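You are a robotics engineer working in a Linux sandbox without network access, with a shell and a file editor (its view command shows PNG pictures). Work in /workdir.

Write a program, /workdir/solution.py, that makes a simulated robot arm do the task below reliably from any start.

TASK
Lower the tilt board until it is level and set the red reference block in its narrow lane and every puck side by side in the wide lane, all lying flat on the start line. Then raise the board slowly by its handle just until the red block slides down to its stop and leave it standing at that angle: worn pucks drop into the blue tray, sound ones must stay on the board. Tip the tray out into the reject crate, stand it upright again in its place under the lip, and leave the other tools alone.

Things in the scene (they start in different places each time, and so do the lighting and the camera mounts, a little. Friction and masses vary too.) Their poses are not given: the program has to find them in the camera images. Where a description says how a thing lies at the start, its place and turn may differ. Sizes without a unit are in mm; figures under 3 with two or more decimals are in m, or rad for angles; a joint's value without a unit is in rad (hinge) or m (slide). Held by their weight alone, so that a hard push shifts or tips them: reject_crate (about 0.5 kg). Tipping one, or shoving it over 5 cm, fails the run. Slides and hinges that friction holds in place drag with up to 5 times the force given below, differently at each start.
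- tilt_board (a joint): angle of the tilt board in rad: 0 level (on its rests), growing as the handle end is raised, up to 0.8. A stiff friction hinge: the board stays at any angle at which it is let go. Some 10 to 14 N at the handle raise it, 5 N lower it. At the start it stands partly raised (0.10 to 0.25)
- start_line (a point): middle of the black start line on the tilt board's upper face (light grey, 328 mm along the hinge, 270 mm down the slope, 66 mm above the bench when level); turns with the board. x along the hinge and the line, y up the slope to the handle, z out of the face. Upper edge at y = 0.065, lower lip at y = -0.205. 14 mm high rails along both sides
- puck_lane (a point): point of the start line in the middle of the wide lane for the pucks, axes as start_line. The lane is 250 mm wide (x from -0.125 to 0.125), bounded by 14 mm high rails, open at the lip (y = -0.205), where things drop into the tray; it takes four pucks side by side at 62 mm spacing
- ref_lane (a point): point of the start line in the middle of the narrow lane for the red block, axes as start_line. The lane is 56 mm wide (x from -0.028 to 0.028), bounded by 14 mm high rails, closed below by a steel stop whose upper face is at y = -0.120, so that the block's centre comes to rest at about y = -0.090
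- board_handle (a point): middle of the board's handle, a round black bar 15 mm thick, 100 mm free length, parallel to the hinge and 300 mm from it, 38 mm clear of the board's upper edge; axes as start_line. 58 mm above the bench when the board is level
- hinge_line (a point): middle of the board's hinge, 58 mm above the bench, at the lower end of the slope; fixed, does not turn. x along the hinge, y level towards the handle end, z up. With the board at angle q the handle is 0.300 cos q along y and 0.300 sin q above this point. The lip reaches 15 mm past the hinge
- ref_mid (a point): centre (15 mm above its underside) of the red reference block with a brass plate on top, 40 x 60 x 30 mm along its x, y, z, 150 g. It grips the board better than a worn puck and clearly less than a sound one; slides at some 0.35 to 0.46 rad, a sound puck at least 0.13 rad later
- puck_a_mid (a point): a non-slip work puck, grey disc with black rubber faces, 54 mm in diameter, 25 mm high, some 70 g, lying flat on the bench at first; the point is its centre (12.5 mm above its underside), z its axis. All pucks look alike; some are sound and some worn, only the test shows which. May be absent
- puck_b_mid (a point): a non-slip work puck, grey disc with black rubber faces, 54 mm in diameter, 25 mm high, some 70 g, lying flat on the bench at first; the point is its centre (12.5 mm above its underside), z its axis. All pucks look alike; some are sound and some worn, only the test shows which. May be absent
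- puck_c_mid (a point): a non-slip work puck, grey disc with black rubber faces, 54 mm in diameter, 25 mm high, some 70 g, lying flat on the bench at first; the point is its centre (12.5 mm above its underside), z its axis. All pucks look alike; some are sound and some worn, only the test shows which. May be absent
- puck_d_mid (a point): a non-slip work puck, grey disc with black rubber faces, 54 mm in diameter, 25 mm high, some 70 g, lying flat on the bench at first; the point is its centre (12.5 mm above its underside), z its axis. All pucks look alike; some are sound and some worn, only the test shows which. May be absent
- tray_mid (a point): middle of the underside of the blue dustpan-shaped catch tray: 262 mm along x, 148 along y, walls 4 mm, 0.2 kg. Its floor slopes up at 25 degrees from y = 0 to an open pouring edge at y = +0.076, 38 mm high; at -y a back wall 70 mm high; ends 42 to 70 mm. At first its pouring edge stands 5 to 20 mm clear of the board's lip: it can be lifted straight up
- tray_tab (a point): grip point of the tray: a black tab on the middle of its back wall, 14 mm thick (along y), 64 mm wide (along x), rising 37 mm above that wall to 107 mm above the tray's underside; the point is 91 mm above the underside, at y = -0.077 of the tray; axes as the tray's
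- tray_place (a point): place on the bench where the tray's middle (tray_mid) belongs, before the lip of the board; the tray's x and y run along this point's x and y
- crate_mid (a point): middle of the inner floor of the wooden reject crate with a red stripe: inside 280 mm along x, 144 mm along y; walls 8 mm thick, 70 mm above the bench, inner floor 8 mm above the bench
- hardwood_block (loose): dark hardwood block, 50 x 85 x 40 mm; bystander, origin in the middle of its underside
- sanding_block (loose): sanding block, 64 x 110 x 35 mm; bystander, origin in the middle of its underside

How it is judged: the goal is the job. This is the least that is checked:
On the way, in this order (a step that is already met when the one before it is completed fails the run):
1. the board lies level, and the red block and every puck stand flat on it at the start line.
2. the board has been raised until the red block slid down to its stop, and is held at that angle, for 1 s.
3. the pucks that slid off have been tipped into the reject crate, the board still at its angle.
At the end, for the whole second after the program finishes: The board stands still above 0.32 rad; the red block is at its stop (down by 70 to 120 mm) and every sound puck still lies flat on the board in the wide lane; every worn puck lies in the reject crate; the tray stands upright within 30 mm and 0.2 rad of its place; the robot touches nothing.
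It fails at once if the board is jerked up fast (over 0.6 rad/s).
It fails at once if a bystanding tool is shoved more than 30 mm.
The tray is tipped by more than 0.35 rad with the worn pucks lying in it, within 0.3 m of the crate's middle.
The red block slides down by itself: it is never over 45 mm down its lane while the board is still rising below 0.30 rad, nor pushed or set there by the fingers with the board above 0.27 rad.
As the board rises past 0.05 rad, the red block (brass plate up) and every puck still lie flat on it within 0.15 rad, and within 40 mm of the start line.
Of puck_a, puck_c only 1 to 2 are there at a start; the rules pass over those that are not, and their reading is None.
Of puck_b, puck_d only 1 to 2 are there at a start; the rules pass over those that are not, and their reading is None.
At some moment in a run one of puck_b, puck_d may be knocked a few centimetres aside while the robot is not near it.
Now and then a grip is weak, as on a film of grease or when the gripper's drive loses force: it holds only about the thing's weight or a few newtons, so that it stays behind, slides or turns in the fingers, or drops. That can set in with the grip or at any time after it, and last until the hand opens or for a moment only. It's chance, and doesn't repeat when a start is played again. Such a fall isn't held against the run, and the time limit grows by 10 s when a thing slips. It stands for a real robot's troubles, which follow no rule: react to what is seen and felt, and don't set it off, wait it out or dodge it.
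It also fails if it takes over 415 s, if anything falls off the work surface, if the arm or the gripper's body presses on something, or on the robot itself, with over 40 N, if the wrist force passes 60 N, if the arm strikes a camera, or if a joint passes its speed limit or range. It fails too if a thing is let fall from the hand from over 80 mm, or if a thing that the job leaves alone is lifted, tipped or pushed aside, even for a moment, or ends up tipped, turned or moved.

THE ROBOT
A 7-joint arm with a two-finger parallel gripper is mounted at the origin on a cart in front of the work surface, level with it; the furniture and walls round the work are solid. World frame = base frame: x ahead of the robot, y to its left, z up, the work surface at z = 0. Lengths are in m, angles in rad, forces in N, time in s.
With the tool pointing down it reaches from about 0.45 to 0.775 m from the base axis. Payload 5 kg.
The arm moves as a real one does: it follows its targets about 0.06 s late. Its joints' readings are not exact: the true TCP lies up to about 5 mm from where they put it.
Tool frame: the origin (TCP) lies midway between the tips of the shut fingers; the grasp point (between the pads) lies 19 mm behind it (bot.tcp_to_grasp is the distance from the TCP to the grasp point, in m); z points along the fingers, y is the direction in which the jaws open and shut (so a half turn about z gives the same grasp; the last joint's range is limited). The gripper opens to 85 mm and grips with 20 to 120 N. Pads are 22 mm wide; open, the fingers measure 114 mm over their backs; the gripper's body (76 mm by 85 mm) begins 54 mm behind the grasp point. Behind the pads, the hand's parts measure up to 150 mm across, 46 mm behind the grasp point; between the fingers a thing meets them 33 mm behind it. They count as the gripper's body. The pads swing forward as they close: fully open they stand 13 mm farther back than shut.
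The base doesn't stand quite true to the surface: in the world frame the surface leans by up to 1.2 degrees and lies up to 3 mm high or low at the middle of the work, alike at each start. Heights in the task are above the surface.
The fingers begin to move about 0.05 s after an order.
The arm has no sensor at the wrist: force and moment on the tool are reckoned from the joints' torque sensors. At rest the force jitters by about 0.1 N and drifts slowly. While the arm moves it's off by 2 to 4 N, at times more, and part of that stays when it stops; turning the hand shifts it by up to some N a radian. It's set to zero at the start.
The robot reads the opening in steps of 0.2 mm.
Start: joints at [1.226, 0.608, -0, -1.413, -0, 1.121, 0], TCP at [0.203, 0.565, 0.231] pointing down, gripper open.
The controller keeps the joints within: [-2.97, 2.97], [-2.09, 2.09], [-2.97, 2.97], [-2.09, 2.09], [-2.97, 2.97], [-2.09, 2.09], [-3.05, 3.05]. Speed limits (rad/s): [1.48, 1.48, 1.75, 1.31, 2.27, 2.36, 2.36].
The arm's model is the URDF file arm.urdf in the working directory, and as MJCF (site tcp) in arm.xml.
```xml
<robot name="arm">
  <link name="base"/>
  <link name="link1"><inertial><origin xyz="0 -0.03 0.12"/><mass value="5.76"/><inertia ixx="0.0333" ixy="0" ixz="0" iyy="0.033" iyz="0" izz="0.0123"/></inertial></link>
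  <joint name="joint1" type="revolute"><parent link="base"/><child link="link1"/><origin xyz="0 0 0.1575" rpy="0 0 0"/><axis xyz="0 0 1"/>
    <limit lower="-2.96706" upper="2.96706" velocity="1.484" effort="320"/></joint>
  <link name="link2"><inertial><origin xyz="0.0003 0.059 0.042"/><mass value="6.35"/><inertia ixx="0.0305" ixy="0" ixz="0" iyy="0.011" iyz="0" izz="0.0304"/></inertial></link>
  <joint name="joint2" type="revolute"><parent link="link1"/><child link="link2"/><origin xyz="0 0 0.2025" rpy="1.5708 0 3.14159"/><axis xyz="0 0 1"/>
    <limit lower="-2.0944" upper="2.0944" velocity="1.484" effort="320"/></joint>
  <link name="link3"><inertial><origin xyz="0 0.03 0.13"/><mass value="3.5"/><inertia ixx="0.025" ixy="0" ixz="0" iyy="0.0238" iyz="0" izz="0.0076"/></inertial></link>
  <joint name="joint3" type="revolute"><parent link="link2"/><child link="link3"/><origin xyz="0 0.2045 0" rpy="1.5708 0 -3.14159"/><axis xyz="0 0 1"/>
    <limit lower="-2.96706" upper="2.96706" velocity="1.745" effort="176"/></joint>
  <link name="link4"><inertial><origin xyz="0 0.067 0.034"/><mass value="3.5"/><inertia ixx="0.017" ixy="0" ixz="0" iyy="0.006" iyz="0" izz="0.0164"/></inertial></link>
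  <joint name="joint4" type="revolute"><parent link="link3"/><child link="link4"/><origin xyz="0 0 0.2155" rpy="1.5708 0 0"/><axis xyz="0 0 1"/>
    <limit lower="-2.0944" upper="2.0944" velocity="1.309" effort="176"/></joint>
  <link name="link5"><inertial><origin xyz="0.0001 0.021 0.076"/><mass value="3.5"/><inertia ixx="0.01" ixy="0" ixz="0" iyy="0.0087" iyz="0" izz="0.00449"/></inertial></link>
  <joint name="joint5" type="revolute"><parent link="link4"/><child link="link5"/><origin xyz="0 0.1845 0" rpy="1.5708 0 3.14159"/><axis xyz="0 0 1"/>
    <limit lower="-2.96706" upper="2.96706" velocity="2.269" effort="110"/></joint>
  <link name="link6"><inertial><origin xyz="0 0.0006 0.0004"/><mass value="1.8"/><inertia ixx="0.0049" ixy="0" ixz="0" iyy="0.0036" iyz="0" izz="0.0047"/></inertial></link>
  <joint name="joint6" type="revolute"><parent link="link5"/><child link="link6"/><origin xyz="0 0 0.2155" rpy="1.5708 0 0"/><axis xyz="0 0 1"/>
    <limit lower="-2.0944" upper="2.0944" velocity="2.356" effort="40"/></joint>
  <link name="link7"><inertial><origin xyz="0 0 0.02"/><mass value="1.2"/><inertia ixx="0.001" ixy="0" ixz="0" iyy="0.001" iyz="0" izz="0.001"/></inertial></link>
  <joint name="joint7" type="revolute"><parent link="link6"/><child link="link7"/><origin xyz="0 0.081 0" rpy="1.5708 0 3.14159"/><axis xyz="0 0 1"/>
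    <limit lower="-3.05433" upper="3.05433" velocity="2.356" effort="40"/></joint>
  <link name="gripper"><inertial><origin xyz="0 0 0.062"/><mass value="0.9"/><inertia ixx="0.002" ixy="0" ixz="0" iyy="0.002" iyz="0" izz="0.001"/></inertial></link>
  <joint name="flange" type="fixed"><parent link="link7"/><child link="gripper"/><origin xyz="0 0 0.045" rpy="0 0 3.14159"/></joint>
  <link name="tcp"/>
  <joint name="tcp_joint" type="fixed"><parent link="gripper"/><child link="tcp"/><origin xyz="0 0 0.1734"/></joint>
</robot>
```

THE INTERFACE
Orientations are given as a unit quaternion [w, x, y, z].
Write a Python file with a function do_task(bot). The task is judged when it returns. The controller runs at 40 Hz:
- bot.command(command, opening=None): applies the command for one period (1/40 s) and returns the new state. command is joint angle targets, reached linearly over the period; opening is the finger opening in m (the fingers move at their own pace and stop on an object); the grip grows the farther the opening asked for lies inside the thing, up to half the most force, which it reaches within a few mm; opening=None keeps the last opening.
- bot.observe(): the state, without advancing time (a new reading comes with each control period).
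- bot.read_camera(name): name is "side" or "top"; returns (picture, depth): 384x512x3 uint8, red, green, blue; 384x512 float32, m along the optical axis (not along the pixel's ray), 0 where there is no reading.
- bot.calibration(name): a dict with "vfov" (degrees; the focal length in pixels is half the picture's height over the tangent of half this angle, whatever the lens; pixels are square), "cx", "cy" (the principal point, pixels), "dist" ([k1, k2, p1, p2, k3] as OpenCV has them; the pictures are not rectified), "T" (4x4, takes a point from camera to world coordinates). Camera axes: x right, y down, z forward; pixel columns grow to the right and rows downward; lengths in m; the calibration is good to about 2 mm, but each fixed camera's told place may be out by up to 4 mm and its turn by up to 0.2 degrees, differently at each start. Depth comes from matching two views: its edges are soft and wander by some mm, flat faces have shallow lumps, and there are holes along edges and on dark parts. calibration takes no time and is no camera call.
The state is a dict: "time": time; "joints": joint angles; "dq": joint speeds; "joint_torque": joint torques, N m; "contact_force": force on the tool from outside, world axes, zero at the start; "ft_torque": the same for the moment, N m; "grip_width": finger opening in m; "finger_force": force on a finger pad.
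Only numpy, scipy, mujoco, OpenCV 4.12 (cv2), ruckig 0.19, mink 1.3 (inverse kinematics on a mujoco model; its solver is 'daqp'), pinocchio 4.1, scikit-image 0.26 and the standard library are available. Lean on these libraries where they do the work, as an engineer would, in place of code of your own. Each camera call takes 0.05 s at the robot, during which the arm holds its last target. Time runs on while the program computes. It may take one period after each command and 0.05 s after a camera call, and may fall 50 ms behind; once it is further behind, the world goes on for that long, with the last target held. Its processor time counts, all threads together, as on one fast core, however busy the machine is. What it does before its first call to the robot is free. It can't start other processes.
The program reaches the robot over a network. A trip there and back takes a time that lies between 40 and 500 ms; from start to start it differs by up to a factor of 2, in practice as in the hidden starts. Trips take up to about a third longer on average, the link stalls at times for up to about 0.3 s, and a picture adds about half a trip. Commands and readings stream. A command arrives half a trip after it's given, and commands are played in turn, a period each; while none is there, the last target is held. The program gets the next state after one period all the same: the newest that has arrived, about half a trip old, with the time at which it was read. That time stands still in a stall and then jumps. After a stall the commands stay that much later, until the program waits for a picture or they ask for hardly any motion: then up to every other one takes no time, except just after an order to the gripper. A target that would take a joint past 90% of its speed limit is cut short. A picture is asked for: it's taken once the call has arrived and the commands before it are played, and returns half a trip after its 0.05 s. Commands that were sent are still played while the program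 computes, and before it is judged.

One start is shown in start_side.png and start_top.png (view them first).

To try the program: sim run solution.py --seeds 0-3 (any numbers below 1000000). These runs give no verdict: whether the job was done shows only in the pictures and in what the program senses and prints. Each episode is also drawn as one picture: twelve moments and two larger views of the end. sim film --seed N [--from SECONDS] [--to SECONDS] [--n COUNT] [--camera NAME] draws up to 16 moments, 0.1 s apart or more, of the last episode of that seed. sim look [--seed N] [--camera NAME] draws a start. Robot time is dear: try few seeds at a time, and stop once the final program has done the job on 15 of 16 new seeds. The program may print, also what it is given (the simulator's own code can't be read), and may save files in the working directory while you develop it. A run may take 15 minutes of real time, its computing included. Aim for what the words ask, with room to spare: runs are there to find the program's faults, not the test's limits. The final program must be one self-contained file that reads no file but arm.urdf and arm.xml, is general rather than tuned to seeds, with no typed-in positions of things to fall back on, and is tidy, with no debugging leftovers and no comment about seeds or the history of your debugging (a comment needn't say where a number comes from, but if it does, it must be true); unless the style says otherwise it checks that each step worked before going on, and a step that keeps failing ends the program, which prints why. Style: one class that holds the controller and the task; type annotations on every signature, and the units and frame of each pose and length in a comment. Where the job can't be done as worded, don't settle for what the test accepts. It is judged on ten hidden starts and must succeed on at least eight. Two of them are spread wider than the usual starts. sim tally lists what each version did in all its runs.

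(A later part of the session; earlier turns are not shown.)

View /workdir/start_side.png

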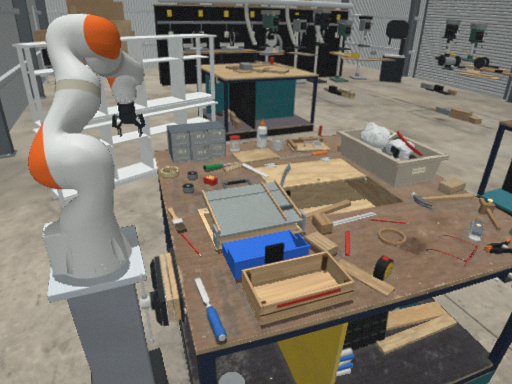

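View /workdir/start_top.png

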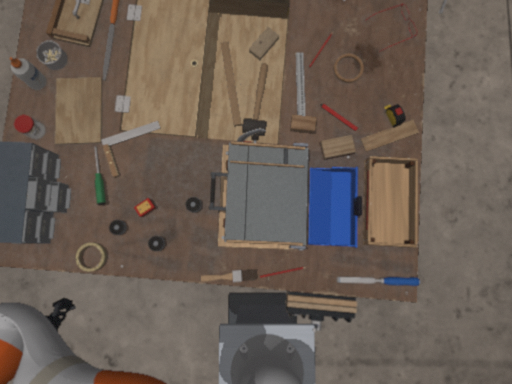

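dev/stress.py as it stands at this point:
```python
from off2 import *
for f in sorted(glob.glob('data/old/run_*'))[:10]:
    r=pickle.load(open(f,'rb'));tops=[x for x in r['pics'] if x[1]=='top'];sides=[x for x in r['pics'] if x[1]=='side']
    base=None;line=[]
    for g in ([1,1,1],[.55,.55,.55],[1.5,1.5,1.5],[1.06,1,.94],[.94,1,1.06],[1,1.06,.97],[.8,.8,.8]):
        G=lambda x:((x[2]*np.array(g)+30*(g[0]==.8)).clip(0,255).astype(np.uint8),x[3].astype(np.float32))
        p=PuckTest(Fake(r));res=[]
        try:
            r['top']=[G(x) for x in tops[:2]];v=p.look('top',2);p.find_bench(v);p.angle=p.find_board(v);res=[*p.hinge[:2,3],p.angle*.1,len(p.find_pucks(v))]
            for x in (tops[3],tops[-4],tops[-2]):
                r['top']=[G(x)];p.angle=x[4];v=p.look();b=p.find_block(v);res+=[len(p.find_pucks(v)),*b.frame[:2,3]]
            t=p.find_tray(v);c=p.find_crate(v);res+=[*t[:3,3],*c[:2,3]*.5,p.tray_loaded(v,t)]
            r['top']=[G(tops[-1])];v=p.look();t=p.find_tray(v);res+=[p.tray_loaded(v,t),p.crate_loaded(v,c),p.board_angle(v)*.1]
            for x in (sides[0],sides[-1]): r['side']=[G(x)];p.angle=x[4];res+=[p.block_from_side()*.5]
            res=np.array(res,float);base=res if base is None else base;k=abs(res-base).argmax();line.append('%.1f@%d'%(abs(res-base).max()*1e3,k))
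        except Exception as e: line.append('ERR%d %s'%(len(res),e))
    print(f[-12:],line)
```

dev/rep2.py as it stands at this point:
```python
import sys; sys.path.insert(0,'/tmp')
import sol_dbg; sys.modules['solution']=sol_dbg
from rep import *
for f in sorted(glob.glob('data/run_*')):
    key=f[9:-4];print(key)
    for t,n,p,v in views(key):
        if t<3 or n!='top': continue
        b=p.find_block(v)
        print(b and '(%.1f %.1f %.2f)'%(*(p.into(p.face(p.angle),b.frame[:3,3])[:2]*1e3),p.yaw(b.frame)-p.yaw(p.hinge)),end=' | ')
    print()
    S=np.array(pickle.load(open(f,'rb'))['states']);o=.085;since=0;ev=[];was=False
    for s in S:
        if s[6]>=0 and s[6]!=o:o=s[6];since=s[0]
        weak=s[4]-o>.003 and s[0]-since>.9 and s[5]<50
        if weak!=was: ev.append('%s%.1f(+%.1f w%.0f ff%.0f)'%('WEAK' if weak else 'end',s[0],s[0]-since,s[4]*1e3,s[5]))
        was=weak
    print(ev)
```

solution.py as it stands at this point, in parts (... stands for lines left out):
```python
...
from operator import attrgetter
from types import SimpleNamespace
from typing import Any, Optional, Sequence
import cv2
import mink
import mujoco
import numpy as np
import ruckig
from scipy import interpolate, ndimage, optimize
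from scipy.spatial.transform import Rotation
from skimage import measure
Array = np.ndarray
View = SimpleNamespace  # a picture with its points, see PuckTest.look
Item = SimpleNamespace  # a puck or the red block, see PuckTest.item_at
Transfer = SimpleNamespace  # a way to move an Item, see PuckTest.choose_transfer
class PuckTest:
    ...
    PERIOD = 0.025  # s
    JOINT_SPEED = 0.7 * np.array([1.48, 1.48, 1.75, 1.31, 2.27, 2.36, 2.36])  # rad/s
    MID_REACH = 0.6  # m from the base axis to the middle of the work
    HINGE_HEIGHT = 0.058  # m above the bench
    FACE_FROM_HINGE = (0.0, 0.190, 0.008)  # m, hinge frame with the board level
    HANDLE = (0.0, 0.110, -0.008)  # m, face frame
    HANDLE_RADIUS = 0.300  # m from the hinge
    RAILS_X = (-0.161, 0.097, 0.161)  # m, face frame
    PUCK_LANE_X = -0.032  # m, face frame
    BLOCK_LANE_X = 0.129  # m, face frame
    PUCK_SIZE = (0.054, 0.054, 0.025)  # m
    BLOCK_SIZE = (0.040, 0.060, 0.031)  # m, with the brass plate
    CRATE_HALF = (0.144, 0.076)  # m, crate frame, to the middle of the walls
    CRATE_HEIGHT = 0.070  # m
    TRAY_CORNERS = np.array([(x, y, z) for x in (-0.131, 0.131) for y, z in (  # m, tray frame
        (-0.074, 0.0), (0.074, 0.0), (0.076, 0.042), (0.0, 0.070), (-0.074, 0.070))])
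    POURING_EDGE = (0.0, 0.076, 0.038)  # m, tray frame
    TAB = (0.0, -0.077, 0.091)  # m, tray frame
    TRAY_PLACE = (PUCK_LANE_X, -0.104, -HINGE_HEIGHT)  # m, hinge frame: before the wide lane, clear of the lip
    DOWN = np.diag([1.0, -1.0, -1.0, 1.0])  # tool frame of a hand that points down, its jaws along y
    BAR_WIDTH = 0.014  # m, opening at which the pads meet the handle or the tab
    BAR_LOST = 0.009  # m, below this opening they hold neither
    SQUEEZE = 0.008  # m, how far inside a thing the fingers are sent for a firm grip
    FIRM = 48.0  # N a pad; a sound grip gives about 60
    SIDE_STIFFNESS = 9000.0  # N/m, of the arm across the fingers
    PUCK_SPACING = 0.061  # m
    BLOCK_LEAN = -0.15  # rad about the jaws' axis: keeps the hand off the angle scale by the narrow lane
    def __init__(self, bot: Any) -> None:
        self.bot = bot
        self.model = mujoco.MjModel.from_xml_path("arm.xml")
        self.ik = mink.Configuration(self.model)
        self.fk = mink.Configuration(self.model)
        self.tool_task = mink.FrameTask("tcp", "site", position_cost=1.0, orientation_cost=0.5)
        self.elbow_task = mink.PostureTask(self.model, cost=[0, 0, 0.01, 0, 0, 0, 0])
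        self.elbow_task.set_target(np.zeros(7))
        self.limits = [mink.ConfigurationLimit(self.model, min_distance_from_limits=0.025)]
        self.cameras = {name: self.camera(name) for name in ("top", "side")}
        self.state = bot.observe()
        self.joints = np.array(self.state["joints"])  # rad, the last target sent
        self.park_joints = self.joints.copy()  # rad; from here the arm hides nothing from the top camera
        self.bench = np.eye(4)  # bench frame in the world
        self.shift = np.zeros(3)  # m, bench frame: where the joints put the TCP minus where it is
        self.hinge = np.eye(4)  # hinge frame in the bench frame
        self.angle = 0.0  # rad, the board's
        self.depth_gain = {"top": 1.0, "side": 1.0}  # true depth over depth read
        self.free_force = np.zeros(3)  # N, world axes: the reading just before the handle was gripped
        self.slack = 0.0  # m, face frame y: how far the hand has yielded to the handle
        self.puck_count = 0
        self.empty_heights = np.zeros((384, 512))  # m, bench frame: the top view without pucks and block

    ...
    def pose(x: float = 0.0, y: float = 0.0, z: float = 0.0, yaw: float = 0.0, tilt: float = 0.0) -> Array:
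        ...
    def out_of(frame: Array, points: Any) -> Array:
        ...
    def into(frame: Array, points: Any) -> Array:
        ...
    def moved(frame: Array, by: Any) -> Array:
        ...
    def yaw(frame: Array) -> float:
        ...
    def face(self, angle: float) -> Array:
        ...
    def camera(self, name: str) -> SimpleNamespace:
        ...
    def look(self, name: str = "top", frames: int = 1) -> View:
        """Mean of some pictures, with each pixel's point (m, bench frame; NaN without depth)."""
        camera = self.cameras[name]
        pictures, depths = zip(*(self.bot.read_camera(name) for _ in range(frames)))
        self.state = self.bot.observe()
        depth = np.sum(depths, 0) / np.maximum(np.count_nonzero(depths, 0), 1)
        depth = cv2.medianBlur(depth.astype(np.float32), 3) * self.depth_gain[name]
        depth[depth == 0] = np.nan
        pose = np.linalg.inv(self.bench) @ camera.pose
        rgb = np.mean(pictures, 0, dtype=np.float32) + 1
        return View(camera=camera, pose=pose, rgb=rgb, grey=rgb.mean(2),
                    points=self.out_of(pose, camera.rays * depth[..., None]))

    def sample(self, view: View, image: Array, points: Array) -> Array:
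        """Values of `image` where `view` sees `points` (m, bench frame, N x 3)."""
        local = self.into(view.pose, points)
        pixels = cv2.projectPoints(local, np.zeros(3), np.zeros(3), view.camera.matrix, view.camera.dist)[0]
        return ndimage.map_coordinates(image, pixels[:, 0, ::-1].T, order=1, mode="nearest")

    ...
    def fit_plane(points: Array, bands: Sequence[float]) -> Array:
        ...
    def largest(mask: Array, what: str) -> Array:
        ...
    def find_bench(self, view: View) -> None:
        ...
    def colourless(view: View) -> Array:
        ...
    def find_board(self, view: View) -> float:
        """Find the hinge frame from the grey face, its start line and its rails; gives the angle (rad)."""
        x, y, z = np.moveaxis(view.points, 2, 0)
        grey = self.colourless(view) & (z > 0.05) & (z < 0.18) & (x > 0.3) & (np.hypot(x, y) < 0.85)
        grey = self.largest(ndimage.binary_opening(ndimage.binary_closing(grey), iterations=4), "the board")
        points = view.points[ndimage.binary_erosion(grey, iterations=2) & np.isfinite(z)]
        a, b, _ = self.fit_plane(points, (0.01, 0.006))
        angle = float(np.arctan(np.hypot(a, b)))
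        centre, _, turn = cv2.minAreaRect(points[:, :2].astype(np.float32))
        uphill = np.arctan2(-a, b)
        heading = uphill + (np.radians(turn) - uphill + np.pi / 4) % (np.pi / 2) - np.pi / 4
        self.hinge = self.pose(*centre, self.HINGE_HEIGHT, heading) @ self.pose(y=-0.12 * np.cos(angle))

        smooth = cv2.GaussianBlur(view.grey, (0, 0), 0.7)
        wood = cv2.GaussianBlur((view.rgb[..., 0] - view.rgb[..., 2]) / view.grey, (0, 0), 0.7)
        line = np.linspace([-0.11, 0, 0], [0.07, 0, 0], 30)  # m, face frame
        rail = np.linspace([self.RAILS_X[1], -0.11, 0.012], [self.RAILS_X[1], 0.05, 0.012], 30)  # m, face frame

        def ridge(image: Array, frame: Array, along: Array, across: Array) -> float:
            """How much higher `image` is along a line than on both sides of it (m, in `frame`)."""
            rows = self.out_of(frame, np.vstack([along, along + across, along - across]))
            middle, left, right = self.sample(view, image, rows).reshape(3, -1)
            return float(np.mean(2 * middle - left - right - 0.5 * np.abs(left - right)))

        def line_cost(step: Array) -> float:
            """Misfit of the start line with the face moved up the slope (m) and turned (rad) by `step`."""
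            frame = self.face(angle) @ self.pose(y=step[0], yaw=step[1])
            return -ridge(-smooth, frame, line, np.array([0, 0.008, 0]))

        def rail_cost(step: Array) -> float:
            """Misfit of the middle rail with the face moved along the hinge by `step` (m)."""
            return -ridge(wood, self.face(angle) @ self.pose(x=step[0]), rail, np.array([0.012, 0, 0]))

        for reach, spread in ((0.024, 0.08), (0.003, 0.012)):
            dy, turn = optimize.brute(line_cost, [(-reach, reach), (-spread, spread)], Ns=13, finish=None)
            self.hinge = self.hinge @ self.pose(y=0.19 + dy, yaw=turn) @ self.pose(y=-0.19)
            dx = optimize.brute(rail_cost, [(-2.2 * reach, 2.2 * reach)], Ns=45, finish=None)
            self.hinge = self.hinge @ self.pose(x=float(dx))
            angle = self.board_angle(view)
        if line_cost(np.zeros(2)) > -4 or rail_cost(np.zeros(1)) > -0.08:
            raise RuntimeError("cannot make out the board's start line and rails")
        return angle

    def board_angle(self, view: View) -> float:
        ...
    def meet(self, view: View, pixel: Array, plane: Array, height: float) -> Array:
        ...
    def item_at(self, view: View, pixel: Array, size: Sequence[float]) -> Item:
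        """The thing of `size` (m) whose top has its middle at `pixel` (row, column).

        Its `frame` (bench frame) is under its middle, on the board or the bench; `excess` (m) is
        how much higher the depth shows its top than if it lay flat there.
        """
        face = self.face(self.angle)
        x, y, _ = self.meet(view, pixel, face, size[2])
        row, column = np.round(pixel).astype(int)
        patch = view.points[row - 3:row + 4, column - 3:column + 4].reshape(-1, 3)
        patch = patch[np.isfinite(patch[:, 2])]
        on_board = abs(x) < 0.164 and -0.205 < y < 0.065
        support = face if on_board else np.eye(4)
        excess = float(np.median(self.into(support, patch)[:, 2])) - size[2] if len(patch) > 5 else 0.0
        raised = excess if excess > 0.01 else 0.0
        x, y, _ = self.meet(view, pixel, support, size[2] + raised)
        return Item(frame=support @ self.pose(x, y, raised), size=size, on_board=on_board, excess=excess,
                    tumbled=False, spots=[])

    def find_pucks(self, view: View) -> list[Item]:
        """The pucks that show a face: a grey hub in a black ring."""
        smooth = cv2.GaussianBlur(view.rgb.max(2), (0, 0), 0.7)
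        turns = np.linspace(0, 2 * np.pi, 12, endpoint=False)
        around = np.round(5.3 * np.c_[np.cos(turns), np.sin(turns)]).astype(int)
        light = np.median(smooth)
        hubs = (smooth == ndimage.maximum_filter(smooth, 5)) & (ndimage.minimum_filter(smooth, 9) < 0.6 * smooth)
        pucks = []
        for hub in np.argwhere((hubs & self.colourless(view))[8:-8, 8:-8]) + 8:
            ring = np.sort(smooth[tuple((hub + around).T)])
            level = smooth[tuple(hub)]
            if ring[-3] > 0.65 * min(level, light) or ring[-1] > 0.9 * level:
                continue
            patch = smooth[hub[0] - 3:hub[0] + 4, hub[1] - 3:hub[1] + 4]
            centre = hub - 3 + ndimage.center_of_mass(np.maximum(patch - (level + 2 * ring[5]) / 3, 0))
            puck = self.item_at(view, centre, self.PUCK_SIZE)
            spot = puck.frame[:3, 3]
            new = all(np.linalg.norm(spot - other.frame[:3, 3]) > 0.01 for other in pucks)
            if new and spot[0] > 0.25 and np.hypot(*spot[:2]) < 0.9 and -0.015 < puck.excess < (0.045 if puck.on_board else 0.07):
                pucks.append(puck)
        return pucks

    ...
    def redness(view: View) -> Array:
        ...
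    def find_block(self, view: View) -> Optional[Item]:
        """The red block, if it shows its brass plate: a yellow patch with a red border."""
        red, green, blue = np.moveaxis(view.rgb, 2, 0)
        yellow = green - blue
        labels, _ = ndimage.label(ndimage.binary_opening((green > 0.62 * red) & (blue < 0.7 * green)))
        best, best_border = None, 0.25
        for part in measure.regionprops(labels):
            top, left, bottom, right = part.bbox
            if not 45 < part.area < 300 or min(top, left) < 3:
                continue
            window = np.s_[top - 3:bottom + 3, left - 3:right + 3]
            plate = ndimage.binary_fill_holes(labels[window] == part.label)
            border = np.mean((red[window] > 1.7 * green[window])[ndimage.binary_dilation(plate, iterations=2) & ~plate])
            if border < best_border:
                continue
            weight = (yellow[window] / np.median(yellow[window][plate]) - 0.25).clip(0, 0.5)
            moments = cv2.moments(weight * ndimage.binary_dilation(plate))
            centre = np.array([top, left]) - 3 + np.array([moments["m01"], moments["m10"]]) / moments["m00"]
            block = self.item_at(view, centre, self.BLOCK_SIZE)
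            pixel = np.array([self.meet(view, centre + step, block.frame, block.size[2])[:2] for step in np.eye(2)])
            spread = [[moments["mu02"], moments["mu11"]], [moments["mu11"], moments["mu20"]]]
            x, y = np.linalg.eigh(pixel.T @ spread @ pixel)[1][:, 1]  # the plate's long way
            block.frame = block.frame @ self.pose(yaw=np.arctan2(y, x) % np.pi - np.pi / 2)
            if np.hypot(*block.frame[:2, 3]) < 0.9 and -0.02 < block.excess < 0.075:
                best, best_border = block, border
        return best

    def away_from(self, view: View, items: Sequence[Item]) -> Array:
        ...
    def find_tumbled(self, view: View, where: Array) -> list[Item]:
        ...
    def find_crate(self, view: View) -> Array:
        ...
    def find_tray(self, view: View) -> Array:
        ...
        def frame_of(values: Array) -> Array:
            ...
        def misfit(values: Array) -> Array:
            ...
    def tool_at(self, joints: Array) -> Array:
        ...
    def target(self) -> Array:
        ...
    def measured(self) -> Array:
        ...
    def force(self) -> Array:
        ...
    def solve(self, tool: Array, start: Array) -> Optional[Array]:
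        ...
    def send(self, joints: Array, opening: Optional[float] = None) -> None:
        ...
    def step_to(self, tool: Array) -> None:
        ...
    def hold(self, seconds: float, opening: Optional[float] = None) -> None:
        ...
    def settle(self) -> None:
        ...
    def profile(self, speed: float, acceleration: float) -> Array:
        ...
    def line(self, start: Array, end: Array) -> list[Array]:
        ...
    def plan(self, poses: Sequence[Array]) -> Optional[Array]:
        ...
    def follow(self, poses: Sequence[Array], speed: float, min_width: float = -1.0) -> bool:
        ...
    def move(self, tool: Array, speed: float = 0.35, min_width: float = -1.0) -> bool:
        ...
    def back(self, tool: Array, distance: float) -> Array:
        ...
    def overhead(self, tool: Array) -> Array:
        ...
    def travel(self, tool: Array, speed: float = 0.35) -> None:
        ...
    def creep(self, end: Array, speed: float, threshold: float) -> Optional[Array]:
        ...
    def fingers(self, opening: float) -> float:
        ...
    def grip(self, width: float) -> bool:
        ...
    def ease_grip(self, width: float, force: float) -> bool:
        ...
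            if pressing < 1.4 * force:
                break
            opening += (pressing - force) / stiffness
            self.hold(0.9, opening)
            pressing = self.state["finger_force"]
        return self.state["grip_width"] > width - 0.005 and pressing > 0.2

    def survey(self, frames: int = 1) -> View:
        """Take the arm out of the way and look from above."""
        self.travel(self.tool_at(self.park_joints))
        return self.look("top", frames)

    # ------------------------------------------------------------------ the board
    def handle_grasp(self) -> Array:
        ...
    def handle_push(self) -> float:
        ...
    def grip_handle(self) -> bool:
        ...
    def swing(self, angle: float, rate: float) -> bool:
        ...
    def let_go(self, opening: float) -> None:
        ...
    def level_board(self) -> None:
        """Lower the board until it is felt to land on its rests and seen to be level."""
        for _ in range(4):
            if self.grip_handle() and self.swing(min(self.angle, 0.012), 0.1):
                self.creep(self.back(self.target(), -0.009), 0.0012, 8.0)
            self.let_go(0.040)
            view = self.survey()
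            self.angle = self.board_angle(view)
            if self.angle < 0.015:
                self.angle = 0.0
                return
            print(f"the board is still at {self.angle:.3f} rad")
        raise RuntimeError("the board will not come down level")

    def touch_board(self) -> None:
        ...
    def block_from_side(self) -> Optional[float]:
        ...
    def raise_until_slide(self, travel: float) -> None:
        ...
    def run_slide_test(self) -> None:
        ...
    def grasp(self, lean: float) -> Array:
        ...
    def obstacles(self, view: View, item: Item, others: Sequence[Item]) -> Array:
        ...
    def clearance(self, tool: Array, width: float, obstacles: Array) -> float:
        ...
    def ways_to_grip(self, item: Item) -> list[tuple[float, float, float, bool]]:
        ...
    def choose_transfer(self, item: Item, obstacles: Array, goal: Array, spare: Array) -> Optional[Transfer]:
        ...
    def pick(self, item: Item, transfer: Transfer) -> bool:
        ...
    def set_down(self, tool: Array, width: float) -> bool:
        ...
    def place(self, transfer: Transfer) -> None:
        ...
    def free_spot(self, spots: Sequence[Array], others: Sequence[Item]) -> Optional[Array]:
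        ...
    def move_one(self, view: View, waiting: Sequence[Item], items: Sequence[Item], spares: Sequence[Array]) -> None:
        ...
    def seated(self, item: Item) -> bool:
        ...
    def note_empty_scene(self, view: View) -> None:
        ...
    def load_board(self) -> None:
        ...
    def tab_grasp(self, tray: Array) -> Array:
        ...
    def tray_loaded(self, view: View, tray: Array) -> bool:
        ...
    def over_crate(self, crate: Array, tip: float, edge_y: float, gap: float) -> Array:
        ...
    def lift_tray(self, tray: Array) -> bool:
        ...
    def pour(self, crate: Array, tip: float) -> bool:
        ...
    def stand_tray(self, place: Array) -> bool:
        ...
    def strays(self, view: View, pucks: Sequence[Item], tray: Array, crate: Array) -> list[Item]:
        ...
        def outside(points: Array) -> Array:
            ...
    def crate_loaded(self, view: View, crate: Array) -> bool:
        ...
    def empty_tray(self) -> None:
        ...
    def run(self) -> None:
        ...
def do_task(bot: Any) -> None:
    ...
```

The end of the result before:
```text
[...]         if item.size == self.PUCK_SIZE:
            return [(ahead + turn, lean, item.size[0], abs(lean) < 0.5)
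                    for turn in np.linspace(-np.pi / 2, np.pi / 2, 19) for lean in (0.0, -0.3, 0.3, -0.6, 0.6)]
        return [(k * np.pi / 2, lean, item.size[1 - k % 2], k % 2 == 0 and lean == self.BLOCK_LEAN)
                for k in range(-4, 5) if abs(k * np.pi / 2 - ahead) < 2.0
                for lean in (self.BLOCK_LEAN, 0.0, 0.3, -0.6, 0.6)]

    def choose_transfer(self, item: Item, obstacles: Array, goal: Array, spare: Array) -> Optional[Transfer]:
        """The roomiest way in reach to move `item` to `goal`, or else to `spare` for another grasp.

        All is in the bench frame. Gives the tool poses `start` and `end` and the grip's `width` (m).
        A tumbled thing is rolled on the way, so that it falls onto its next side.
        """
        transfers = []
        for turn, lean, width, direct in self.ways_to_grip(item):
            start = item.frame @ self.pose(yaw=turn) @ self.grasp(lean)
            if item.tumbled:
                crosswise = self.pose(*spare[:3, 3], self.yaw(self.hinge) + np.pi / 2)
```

```bash
cd /workdir; python3 - <<'E'
s=open('solution.py').read()
def rep(a,b):
    global s
    assert s.count(a)==1,(s.count(a),a)
    s=s.replace(a,b)
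rep('''            if new and spot[0] > 0.25 and np.hypot(*spot[:2]) < 0.9 and -0.015 < puck.excess < (0.045 if puck.on_board else 0.07):
''','''            if new and spot[0] > 0.25 and np.hypot(*spot[:2]) < 0.9 and -0.015 < puck.excess < 0.07:
''')
rep('''            border = np.mean((red[window] > 1.7 * green[window])[ndimage.binary_dilation(plate, iterations=2) & ~plate])
''','''            border = np.mean(redness[window][ndimage.binary_dilation(plate, iterations=2) & ~plate] > 0.33)
''')
rep("        yellow = green - blue\n","        yellow, redness = green - blue, self.redness(view)\n")
rep("best, best_border = None, 0.25","best, best_border = None, 0.3")
rep('''            if self.grip_handle() and self.swing(min(self.angle, 0.012), 0.1):
                self.creep(self.back(self.target(), -0.009), 0.0012, 8.0)
            self.let_go(0.040)
            view = self.survey()
            self.angle = self.board_angle(view)
            if self.angle < 0.015:
''','''            landed = (self.grip_handle() and self.swing(min(self.angle, 0.02), 0.1)
                      and self.creep(self.back(self.target(), -0.013), 0.0012, 8.0) is not None)
            self.let_go(0.040)
            self.angle = self.board_angle(self.survey())
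            if self.angle < (0.02 if landed else 0.005):
''')
rep('''    def survey(self, frames: int = 1) -> View:''','''    def survey(self) -> View:''')
rep('return self.look("top", frames)','return self.look("top")')
rep('''        self.hinge = self.hinge @ self.pose(y=0.19 + dy, yaw=turn) @ self.pose(y=-0.19)
'''.replace("        self.hinge =","            self.hinge =",1),'''            to_line = self.FACE_FROM_HINGE[1]
            self.hinge = self.hinge @ self.pose(y=to_line + dy, yaw=turn) @ self.pose(y=-to_line)
''')
rep('''    def sample(self''','''    def sample(self''')
rep('''        """Mean of some pictures, with each pixel's point (m, bench frame; NaN without depth)."""''','''        """Mean of some pictures: `rgb`, `grey`, the camera's `pose` (bench frame) and each pixel's
        place among `points` (m, bench frame; NaN without depth)."""''')
rep('''        how much higher the depth shows its top than if it lay flat there.''','''        how much higher the depth shows its top than if it lay flat there; `spots` is for the frames
        (bench frame) on which it may be set.''')
open('solution.py','w').write(s)
open('/tmp/sol_dbg.py','w').write(s.replace("            if border < best_border:","            if border>.08: print('%d:%.2f'%(part.area,border),end=' ')\n            if border < best_border:"))
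E
python3 dev/stress.py; python3 dev/rep2.py | grep -v WEAK | cut -c1-420;  python3 - <<'E'
import re,glob,pickle,numpy as np
m=[]
for f in glob.glob('data/log_*')+glob.glob('data/old/log_*'):
    S=np.array(pickle.load(open(f.replace('log_','run_').replace('txt','pkl'),'rb'))['states'])
    for l in open(f):
        if 'creep' in l and 'free' in l:
            t=float(l.split()[0]);k=(S[:,0]>t-3.6)&(S[:,0]<t);z=S[k,3];m.append(z.max()-z[0])
print(len(m),np.sort(m)[-8:].round(1))
E
```

```text
4004_286.pkl ['0.0@0', '0.4@16', '2.1@16', '0.7@16', '1.7@0', '0.4@16', '1.1@22']
4030_420.pkl ['0.0@0', '0.1@14', '1.7@23', '0.3@1', '0.5@11', '0.6@11', '0.6@23']
4040_345.pkl ['0.0@0', '0.3@14', '0.9@22', '1.9@16', '0.4@1', '0.2@0', '1.7@16']
4127_153.pkl ['0.0@0', '2.7@13', '0.6@23', '0.5@16', '0.5@14', '0.4@14', "ERR10 'NoneType' object has no attribute 'frame'"]
4130_289.pkl ['0.0@0', '0.2@14', '1.1@22', '0.3@14', '1.0@0', '0.5@16', '0.7@23']
4164_319.pkl ['0.0@0', '0.1@14', '2.0@23', '0.5@16', '0.6@22', '0.6@22', '0.8@22']
4285_284.pkl ['0.0@0', '0.1@8', '0.6@23', '0.7@16', '0.3@9', '0.7@16', '1.1@23']
4286_357.pkl ['0.0@0', '0.5@14', '0.6@23', '0.3@23', '0.3@16', '0.3@14', '0.9@23']
4304_342.pkl ['0.0@0', '2.0@16', '1.8@16', '2.1@16', '1.8@16', '1.8@16', '2.2@16']
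4305_457.pkl ['0.0@0', '0.8@14', '2.2@23', '0.3@23', '1.4@0', '2.1@16', '1.7@0']
4127_153
106:1.00 (-68.5 243.1 -0.85) | 105:1.00 (-68.6 243.8 -0.84) | 115:0.87 (123.7 42.9 0.12) | 113:0.99 (129.3 -0.4 0.01) | 113:0.99 (129.2 -0.3 0.02) | 113:0.99 (129.3 -0.4 0.01) | 113:0.99 (129.3 -0.4 0.01) | 113:0.99 (129.2 -0.4 0.01) | 
4130_289
114:1.00 (-184.1 304.9 0.81) | 113:1.00 (-184.1 305.6 0.81) | None | None | None | None | None | None | 
[]
4285_284
101:1.00 (-151.1 240.1 -1.05) | 102:1.00 (-151.2 240.8 -1.04) | None | None | None | 111:0.87 (-25.4 -119.4 0.02) | 107:0.90 (129.6 -0.4 -0.03) | 107:0.89 (129.6 -0.3 -0.02) | 109:0.88 (129.6 -0.4 -0.02) | 
4304_342
110:1.00 (-111.3 151.6 1.34) | 110:0.99 (-111.4 152.3 1.34) | 120:0.97 (-31.6 -124.6 0.02) | 113:0.95 (129.8 -1.5 -0.02) | 113:0.99 (129.8 -1.5 -0.02) | 113:0.98 (129.8 -1.6 -0.02) | 113:0.99 (129.8 -1.5 -0.03) | 113:0.99 (129.8 -1.6 -0.03) | 99:1.00 (128.9 -88.3 0.03) | 100:1.00 (129.2 -89.7 0.02) | 99:1.00 (129.2 -89.6 0.02) | 
75 [2.1 2.2 2.2 2.4 2.6 2.9 3.  3. ]
```

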